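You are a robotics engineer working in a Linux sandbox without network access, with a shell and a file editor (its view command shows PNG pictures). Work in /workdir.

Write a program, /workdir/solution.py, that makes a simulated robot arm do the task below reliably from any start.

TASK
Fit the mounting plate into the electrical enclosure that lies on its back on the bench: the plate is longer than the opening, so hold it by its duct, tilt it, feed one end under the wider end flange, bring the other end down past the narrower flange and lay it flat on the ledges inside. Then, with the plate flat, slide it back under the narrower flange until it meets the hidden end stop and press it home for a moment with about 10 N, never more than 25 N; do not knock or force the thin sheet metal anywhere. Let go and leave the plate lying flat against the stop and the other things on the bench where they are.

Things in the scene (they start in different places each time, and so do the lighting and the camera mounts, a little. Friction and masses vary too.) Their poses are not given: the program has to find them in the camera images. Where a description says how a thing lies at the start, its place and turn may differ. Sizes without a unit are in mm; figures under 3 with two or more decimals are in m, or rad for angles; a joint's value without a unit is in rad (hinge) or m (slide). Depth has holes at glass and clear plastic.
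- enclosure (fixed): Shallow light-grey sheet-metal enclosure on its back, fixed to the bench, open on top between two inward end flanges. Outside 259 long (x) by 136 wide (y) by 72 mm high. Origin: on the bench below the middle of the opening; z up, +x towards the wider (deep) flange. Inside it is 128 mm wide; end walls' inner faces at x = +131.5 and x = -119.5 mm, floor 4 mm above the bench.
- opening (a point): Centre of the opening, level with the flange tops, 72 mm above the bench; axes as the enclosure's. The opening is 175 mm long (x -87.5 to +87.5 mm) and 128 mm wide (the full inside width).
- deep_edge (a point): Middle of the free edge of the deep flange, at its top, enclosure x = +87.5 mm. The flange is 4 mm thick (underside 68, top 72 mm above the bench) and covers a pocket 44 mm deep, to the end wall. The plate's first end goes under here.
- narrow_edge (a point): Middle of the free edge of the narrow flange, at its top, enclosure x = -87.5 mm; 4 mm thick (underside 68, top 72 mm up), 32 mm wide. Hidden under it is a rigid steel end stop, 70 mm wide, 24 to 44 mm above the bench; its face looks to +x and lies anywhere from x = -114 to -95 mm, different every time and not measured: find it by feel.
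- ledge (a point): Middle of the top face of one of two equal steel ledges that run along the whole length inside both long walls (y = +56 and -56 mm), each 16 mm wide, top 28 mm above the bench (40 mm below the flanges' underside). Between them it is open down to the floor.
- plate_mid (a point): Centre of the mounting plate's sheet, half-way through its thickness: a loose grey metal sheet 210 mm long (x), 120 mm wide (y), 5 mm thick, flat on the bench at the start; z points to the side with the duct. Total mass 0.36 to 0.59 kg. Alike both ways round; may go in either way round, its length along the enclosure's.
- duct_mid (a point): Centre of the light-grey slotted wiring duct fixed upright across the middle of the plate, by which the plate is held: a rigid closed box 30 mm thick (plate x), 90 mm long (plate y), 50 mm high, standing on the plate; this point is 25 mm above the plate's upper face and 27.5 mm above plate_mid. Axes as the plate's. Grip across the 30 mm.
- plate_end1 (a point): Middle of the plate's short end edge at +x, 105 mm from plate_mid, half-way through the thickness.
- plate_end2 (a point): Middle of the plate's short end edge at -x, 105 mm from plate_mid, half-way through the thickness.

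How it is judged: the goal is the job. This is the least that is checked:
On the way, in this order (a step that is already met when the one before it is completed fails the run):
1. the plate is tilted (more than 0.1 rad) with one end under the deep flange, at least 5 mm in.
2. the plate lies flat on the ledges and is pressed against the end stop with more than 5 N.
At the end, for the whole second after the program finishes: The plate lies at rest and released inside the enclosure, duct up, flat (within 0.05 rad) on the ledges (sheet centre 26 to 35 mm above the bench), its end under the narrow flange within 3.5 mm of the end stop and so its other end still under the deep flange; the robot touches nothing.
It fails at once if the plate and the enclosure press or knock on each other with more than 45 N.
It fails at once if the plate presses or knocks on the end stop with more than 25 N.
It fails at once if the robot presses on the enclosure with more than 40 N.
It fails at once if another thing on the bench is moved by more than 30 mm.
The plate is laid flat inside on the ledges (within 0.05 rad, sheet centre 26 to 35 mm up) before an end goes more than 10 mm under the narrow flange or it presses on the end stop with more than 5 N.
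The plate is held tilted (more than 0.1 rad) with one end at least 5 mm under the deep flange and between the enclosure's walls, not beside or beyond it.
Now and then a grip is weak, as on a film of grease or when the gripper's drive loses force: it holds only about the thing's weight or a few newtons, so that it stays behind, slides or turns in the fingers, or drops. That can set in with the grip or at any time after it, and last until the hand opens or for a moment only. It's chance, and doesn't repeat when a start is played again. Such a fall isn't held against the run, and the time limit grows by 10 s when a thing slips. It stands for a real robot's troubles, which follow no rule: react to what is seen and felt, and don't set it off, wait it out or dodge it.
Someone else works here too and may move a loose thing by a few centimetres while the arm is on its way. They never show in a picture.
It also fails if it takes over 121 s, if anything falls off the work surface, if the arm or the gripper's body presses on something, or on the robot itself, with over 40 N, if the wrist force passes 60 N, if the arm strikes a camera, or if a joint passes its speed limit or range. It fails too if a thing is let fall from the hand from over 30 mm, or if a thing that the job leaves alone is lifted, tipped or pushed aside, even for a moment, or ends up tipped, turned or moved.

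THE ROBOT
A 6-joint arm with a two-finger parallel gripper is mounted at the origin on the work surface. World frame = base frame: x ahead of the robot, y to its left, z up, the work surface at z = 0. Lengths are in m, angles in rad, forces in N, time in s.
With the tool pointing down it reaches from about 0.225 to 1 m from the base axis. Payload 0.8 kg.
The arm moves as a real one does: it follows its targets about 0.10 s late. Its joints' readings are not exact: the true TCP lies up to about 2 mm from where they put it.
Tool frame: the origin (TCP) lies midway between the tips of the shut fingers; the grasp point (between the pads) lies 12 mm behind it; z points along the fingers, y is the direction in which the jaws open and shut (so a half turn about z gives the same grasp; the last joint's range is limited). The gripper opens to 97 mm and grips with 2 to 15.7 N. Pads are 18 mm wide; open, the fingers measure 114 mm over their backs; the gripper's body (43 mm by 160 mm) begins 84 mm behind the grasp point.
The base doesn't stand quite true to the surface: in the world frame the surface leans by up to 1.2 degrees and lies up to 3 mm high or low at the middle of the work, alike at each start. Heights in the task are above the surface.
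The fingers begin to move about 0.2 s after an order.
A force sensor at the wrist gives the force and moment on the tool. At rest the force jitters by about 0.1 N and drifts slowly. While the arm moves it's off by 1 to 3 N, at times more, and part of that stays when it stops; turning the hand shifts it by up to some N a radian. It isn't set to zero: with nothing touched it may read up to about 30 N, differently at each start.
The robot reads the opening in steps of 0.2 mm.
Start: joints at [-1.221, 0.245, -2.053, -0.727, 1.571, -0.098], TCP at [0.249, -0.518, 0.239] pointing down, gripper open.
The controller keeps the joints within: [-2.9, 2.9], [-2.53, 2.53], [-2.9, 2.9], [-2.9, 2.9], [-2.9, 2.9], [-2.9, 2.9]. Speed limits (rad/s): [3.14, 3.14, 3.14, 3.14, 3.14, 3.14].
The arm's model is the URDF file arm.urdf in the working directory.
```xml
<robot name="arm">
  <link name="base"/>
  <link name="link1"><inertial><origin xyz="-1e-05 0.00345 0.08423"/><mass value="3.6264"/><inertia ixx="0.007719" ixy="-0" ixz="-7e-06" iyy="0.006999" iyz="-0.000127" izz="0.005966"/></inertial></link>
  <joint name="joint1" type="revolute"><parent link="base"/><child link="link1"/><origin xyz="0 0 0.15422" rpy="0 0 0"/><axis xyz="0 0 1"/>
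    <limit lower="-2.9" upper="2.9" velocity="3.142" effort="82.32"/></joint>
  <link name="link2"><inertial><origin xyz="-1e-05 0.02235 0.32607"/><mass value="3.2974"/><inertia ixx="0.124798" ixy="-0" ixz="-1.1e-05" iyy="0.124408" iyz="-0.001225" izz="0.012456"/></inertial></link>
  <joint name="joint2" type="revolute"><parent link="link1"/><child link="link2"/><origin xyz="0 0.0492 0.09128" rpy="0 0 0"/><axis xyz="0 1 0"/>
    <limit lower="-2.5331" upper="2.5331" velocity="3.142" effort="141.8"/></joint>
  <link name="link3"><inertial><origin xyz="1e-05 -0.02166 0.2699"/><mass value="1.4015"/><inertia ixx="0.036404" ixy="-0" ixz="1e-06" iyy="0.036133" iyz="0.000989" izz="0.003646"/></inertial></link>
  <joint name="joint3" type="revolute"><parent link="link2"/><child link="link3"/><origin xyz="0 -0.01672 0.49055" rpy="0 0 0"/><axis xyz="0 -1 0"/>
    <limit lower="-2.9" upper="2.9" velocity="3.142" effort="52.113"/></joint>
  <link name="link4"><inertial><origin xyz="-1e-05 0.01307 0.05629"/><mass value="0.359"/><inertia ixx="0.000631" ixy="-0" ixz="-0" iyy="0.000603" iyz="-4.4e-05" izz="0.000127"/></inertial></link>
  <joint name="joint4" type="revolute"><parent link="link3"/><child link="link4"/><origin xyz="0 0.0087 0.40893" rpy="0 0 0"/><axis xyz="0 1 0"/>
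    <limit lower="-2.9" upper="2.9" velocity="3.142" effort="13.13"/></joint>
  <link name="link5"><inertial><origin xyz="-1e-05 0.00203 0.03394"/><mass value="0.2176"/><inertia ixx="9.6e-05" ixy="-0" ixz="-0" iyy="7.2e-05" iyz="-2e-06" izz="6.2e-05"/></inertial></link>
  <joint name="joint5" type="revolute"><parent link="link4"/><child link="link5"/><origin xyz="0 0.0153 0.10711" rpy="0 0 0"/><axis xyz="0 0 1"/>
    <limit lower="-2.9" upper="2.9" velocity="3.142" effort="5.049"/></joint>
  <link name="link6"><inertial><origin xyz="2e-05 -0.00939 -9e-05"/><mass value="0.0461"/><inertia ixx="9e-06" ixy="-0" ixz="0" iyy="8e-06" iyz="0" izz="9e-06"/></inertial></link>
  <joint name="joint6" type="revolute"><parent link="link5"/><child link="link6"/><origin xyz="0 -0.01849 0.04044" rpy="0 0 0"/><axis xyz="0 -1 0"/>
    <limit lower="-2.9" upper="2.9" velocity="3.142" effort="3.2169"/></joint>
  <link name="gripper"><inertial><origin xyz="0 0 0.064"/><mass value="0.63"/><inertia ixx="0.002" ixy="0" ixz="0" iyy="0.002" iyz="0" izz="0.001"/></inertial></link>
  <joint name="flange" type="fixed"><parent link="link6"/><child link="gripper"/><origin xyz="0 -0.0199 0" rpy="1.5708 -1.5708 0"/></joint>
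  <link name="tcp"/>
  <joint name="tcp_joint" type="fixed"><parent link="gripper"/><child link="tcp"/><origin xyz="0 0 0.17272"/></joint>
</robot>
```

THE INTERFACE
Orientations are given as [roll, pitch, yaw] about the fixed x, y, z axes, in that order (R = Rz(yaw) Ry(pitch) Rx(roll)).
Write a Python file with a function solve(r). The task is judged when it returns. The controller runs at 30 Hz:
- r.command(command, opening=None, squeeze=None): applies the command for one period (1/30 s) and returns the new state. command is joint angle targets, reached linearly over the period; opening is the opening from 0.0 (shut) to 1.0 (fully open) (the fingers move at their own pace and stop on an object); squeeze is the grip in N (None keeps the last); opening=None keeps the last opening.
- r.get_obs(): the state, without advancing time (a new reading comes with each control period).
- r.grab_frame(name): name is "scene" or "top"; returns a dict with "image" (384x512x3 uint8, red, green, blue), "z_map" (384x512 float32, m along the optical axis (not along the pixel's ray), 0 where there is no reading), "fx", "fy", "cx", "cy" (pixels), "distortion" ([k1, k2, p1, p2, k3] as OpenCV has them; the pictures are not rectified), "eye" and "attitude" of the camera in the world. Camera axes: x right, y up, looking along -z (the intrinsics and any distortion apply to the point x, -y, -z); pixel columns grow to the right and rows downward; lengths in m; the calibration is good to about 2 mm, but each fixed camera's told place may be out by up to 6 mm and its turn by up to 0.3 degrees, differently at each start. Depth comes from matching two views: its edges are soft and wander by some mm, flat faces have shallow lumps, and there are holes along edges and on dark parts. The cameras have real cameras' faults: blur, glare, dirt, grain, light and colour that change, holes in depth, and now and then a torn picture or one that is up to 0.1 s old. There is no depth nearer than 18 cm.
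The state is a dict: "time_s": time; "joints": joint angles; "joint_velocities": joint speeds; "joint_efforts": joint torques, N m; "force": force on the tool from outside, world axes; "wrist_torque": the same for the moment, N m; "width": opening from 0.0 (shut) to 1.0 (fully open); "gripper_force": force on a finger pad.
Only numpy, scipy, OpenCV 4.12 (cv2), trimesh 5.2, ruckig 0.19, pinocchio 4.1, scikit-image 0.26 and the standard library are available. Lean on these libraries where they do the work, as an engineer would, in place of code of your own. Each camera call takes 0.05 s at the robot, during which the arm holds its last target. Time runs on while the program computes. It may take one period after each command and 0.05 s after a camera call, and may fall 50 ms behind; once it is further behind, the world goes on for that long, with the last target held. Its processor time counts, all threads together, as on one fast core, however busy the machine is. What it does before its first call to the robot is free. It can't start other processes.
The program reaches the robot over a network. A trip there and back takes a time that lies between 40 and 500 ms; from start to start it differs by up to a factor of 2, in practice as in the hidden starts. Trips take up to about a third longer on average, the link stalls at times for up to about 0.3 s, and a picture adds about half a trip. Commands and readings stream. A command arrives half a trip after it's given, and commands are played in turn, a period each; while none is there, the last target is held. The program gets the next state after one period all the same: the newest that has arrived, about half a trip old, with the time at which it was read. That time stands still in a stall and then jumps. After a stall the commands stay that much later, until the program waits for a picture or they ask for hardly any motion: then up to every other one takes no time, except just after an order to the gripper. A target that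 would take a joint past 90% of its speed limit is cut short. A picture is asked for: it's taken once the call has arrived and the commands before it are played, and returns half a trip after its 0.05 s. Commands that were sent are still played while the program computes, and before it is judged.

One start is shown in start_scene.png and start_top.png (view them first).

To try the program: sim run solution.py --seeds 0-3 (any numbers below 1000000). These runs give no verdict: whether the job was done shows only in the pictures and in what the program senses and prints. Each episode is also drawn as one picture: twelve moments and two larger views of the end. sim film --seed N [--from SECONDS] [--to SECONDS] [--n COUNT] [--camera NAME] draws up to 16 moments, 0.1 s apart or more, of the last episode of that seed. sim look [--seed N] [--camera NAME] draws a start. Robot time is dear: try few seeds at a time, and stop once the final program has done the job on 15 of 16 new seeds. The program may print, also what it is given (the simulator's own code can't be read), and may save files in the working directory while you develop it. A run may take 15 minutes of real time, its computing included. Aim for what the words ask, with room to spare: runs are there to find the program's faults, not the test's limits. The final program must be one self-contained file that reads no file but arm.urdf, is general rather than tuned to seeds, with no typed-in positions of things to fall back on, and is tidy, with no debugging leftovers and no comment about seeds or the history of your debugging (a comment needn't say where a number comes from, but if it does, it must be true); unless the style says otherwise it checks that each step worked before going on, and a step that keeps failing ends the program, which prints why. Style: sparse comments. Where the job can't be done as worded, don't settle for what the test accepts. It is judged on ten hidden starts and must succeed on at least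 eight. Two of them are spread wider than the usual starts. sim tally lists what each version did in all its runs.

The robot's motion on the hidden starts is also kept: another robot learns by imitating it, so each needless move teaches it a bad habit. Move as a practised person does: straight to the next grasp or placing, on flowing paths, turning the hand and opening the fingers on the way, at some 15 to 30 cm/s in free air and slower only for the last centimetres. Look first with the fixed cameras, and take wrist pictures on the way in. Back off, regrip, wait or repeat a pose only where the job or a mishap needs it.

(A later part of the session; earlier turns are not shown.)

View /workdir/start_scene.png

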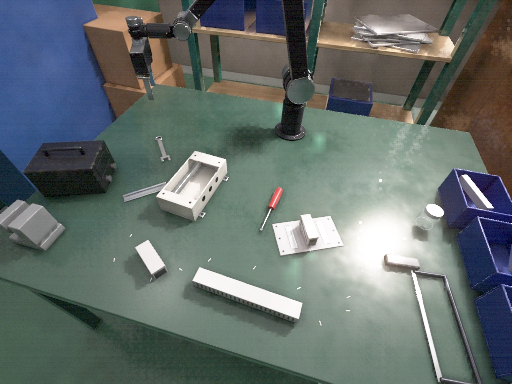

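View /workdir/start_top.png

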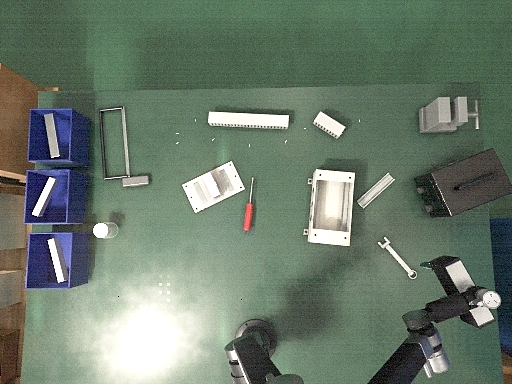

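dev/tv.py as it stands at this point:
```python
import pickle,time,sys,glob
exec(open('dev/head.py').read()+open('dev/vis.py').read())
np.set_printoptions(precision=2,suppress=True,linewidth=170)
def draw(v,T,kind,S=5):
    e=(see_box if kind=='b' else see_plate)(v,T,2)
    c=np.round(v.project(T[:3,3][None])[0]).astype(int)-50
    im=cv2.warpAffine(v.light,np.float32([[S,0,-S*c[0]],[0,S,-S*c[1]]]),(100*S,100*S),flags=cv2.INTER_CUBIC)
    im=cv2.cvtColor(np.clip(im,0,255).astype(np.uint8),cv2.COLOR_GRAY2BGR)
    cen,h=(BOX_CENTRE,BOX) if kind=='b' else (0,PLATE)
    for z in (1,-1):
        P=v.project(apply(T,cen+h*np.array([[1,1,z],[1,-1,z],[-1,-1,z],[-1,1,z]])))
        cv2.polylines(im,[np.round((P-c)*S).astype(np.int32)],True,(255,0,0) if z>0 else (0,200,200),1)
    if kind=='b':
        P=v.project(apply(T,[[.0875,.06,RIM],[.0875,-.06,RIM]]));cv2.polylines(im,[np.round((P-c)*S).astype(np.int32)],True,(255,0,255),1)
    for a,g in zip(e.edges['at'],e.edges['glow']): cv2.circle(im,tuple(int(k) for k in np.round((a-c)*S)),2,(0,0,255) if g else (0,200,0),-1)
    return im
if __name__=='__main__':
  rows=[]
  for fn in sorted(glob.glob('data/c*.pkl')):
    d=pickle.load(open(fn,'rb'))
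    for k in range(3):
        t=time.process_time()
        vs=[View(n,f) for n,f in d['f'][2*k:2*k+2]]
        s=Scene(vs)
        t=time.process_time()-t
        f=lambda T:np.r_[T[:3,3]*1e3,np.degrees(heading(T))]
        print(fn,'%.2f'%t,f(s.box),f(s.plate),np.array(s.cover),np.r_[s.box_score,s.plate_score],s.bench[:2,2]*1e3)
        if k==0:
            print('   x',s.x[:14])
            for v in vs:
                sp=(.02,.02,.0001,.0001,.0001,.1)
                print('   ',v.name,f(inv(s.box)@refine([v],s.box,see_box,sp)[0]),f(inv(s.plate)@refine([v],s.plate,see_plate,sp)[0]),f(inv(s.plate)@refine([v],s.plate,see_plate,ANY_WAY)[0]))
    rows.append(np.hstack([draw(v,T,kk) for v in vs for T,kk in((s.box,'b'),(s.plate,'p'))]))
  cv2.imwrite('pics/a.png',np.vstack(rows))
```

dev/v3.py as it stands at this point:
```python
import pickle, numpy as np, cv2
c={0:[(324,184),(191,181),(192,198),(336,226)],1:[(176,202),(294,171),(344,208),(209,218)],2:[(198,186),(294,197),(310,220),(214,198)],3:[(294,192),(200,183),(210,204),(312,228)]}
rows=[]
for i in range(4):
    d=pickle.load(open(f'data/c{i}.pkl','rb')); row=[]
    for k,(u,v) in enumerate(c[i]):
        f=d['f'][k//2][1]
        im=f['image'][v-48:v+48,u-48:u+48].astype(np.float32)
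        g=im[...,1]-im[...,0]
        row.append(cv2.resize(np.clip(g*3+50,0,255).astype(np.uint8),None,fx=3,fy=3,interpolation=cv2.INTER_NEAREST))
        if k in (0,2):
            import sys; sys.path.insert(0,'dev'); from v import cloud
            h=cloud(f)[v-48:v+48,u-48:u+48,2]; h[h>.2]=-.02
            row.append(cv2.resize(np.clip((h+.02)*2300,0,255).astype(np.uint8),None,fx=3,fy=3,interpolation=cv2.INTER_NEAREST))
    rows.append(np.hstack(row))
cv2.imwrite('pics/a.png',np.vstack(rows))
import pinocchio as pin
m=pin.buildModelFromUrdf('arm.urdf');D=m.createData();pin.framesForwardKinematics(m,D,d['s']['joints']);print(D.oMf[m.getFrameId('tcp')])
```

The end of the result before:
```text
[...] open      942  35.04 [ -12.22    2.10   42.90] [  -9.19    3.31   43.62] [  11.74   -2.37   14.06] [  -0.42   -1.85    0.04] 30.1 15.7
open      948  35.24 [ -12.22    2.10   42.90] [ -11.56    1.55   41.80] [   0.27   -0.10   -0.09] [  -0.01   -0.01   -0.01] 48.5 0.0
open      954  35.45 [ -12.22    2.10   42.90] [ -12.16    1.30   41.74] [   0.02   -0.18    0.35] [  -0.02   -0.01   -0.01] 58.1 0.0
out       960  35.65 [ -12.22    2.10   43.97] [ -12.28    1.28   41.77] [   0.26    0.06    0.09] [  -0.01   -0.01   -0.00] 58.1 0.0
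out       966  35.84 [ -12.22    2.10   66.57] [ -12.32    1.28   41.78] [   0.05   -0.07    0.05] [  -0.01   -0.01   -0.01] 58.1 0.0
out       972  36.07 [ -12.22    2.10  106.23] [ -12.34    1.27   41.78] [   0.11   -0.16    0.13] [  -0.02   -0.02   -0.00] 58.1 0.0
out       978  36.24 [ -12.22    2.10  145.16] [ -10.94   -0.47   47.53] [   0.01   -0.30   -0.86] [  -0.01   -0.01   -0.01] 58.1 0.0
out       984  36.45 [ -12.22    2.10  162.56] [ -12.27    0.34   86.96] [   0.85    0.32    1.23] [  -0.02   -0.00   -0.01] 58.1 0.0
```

```bash
cd /workdir; cat > dev/ident.py <<'E'
import pickle,sys
exec(open('dev/head.py').read()+open('dev/arm.py').read())
np.set_printoptions(precision=4,suppress=True,linewidth=170)
class R:
    def get_obs(s): return d['log'][0][3]
for fn in sys.argv[1:]:
    d=pickle.load(open(fn,'rb')); arm=Arm(R()); q=arm.q; Q=[]
    for ph,T,M,s in d['log']:
        q=arm.inverse(T,q); Q.append(q)
    Q=np.array(Q); ph=np.array([l[0] for l in d['log']]); t=np.array([l[3]['time_s'] for l in d['log']]); M=np.array([l[3]['joints'] for l in d['log']])
    img=np.full((6*160,1500,3),255,np.uint8);x0=0
    for names in (['approach'],['down','close','lift'],['insert','rest']):
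        I=np.where(np.isin(ph,names))[0]
        tc=np.median(t[I]-I/30)+I/30
        out=[]
        for j in range(6):
            S=CubicSpline(tc,Q[I,j])
            f=lambda x:S(np.clip(t[I]-x[0],tc[0],tc[-1]))-M[I,j]
            r=least_squares(f,[.5]); out.append((r.x[0],r.fun.std()*1e3,np.ptp(Q[I,j])))
            v=S(np.clip(t[I]-r.x[0],tc[0],tc[-1]),1)
            for k in range(len(I)-1):
                cv2.line(img,(x0+3*k,j*160+80),(x0+3*k+3,j*160+80),(200,200,200))
                cv2.line(img,(x0+3*k,int(j*160+80-r.fun[k]*5e3)),(x0+3*k+3,int(j*160+80-r.fun[k+1]*5e3)),(0,0,255))
                cv2.line(img,(x0+3*k,int(j*160+80-v[k]*80)),(x0+3*k+3,int(j*160+80-v[k+1]*80)),(255,0,0))
        x0+=3*len(I)+20
        print(names);print(np.array(out).T)
    cv2.imwrite('pics/a.png',img if fn==sys.argv[1] else np.vstack([cv2.imread('pics/a.png'),img]))
E
python dev/ident.py data/r_557.pkl data/r_543.pkl
```

View /workdir/pics/a.png

```text
['approach']
[[ 0.4834  0.5124  0.4821  0.4748  0.6777  0.4726]
 [ 8.2041  2.0135  5.4389  5.967   0.1707 24.5162]
 [ 0.779   0.2664  0.2288  0.4431  0.011   2.0883]]
['down', 'close', 'lift']
[[0.4584 0.4496 0.9398 0.4457 0.4425 0.4646]
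 [0.2965 0.9556 1.5548 1.394  0.0486 0.3855]
 [0.2474 0.256  0.0239 0.2408 0.0011 0.0778]]
['insert', 'rest']
[[0.4647 0.4772 0.5169 0.4655 0.4628 0.4561]
 [2.5476 1.4075 1.6145 1.6915 1.5244 2.1057]
 [0.4915 0.1888 0.0991 0.3702 0.2107 0.4772]]
['approach']
[[0.4415 0.4789 0.454  0.4374 0.762  0.4625]
 [4.0959 2.3356 3.9733 2.0118 0.2882 1.0877]
 [1.4328 0.4304 0.3802 0.4105 0.0109 0.1914]]
['down', 'close', 'lift']
[[0.4905 0.4513 0.5114 0.4462 0.499  0.4617]
 [0.6836 1.0777 1.543  1.0144 0.5165 5.6846]
 [0.1818 0.2482 0.0788 0.1905 0.005  1.0672]]
['insert', 'rest']
[[0.452  0.4631 0.477  0.4533 0.4637 0.4525]
 [4.5631 2.1066 2.6501 3.9851 1.8866 4.516 ]
 [0.5418 0.1599 0.1635 0.4367 0.242  0.518 ]]
```

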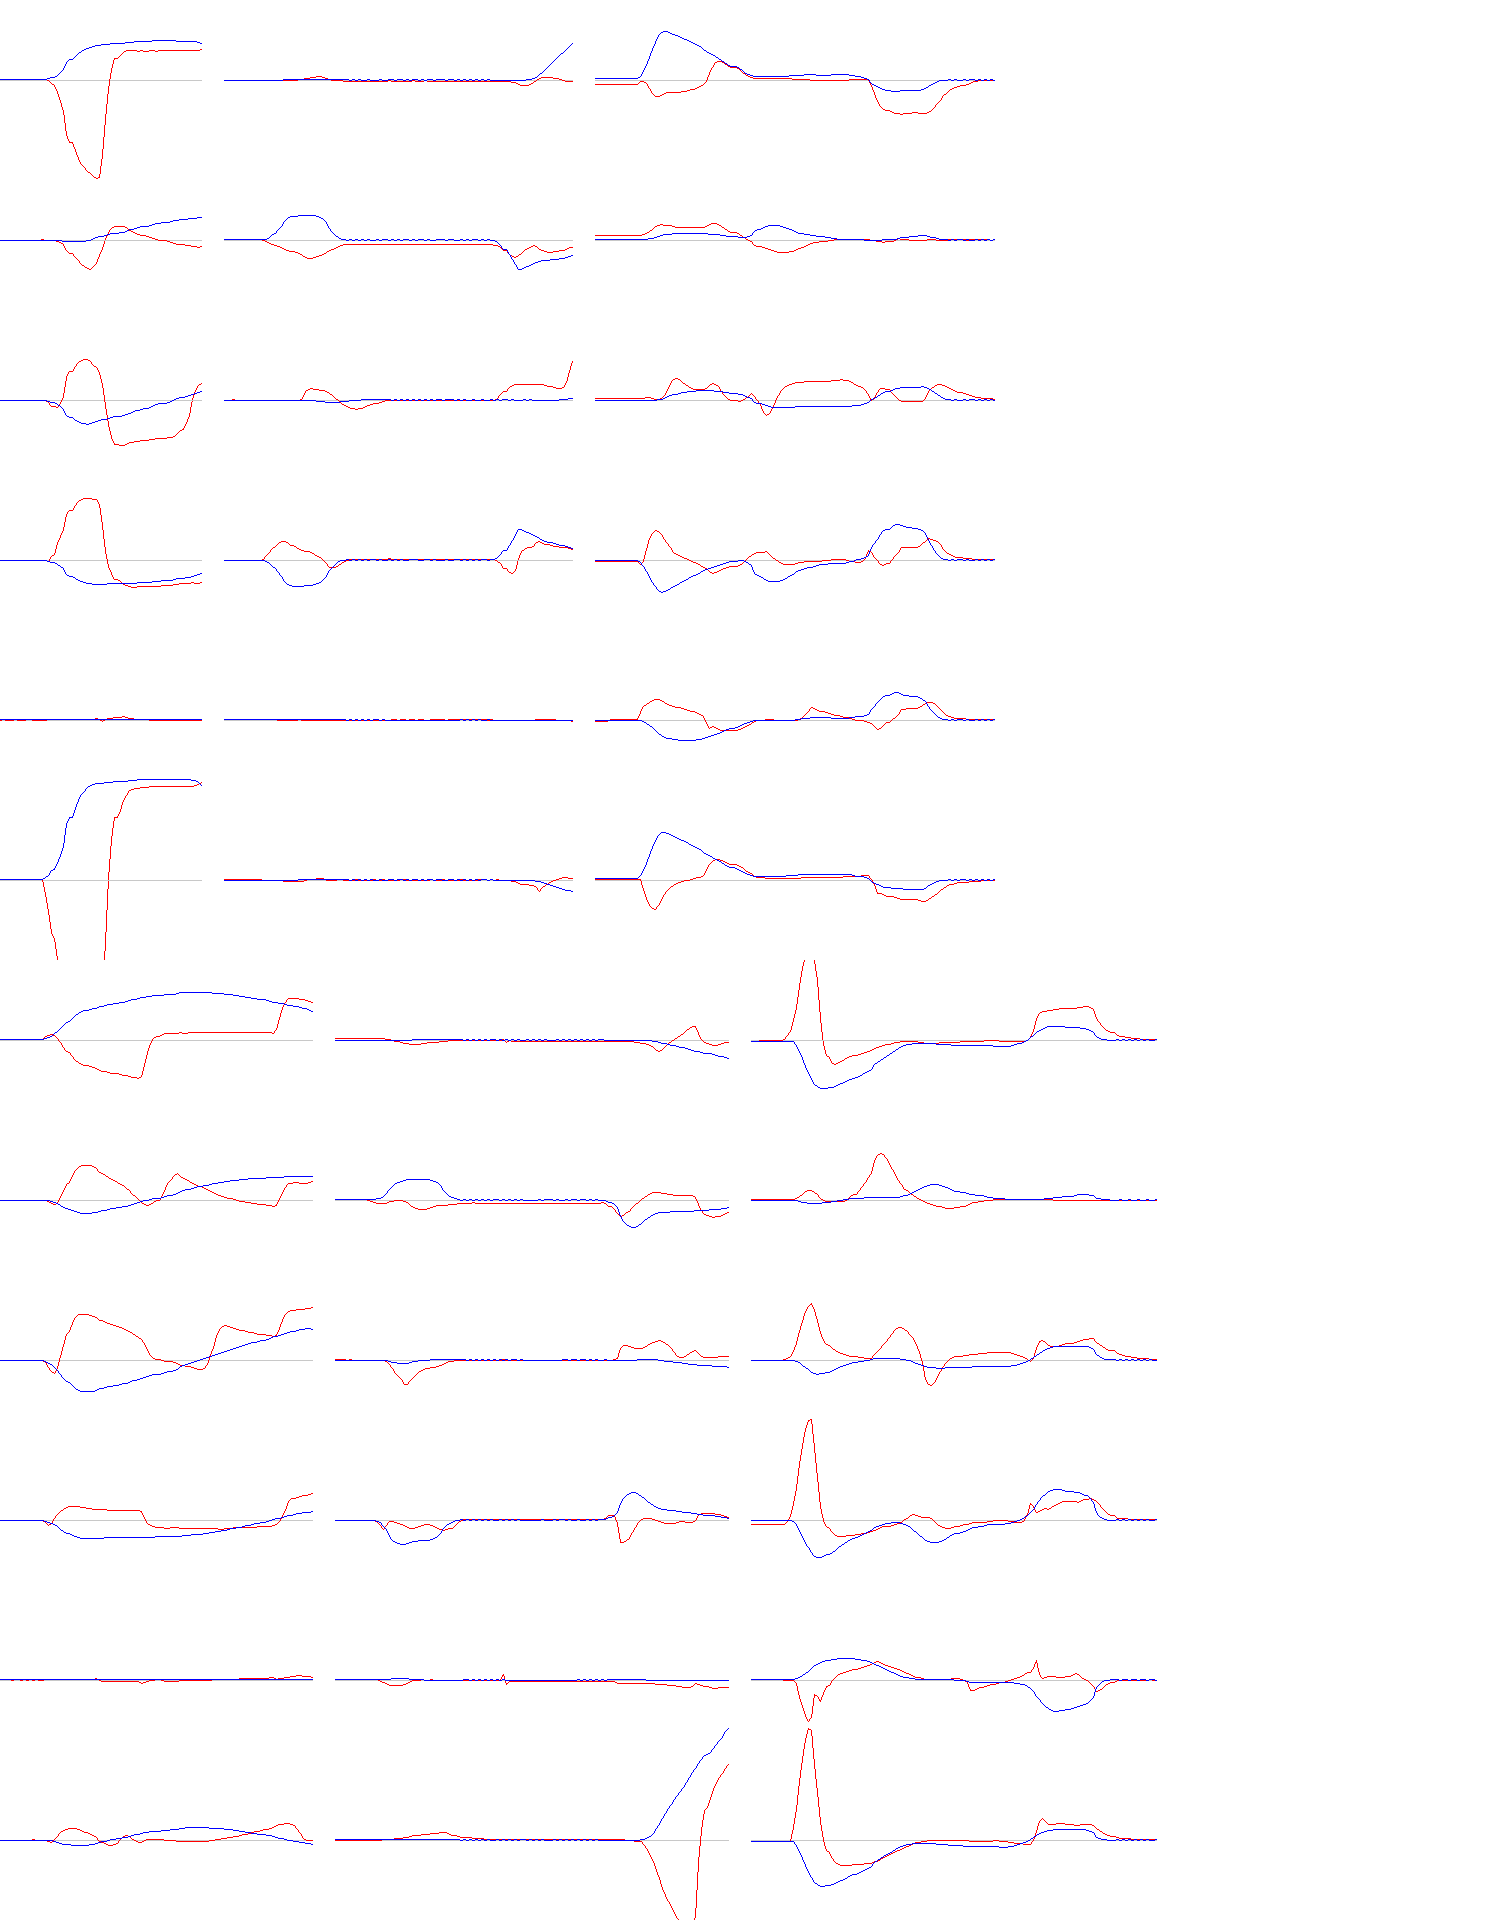

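```bash
cd /workdir; cat > dev/ident2.py <<'E'
import pickle,sys
exec(open('dev/head.py').read()+open('dev/arm.py').read())
np.set_printoptions(precision=4,suppress=True,linewidth=170)
class R:
    def get_obs(s): return d['log'][0][3]
img=np.full((3*400,1600,3),255,np.uint8)
for n,fn in enumerate(sys.argv[1:]):
    d=pickle.load(open(fn,'rb')); arm=Arm(R()); q=arm.q; Q=[]
    for ph,T,M,s in d['log']:
        q=arm.inverse(T,q); Q.append(q)
    Q=np.array(Q); ph=np.array([l[0] for l in d['log']]); t=np.array([l[3]['time_s'] for l in d['log']]); M=np.array([l[3]['joints'] for l in d['log']])
    V=np.array([l[3]['joint_velocities'] for l in d['log']]); U=np.array([l[3]['joint_efforts']-pin.computeGeneralizedGravity(arm.model,arm.data,l[3]['joints']) for l in d['log']])
    for names,col in ((['down'],(0,0,255)),(['insert','rest'],(255,0,0)),(['approach'],(0,160,0))):
        I=np.where(np.isin(ph,names))[0]
        if names==['down']: I=np.r_[I,I[-1]+1:I[-1]+15]
        tc=np.median(t[I]-I/30)+I/30
        S=CubicSpline(tc,Q[I]); ds=np.arange(.3,.7,.002)
        C=np.array([((S(np.clip(t[I]-x,tc[0],tc[-1]))-M[I])[:,3:]**2).sum(1) for x in ds])
        dl=ds[C.argmin(0)]; e=S(np.clip(t[I]-dl,tc[0],tc[-1]))-M[I]
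        ok=np.linalg.norm(V[I,3:],axis=1)>.06
        for j in range(4):
            for k,i in enumerate(I):
                x=int(j*400+200+np.arcsinh(V[i,j]/.05)*60); c=col if n else tuple(min(255,a+130) for a in col)
                cv2.circle(img,(x,int(200-U[i,j]*[15,15,15,60][j])),2,c,-1)
                if ok[k]: cv2.circle(img,(x,int(600-e[k,j]*2e4)),2,c,-1); cv2.circle(img,(int(j*400+200+U[i,j]*[15,15,15,60][j]),int(1000-e[k,j]*2e4)),2,c,-1)
for j in range(4):
    cv2.line(img,(j*400+200,0),(j*400+200,1200),(0,0,0))
for y in (200,600,1000): cv2.line(img,(0,y),(1600,y),(0,0,0))
for y in (500,700): cv2.line(img,(0,y),(1600,y),(200,200,200))
cv2.imwrite('pics/a.png',img)
E
python dev/ident2.py data/r_557.pkl data/r_543.pkl
```

View /workdir/pics/a.png

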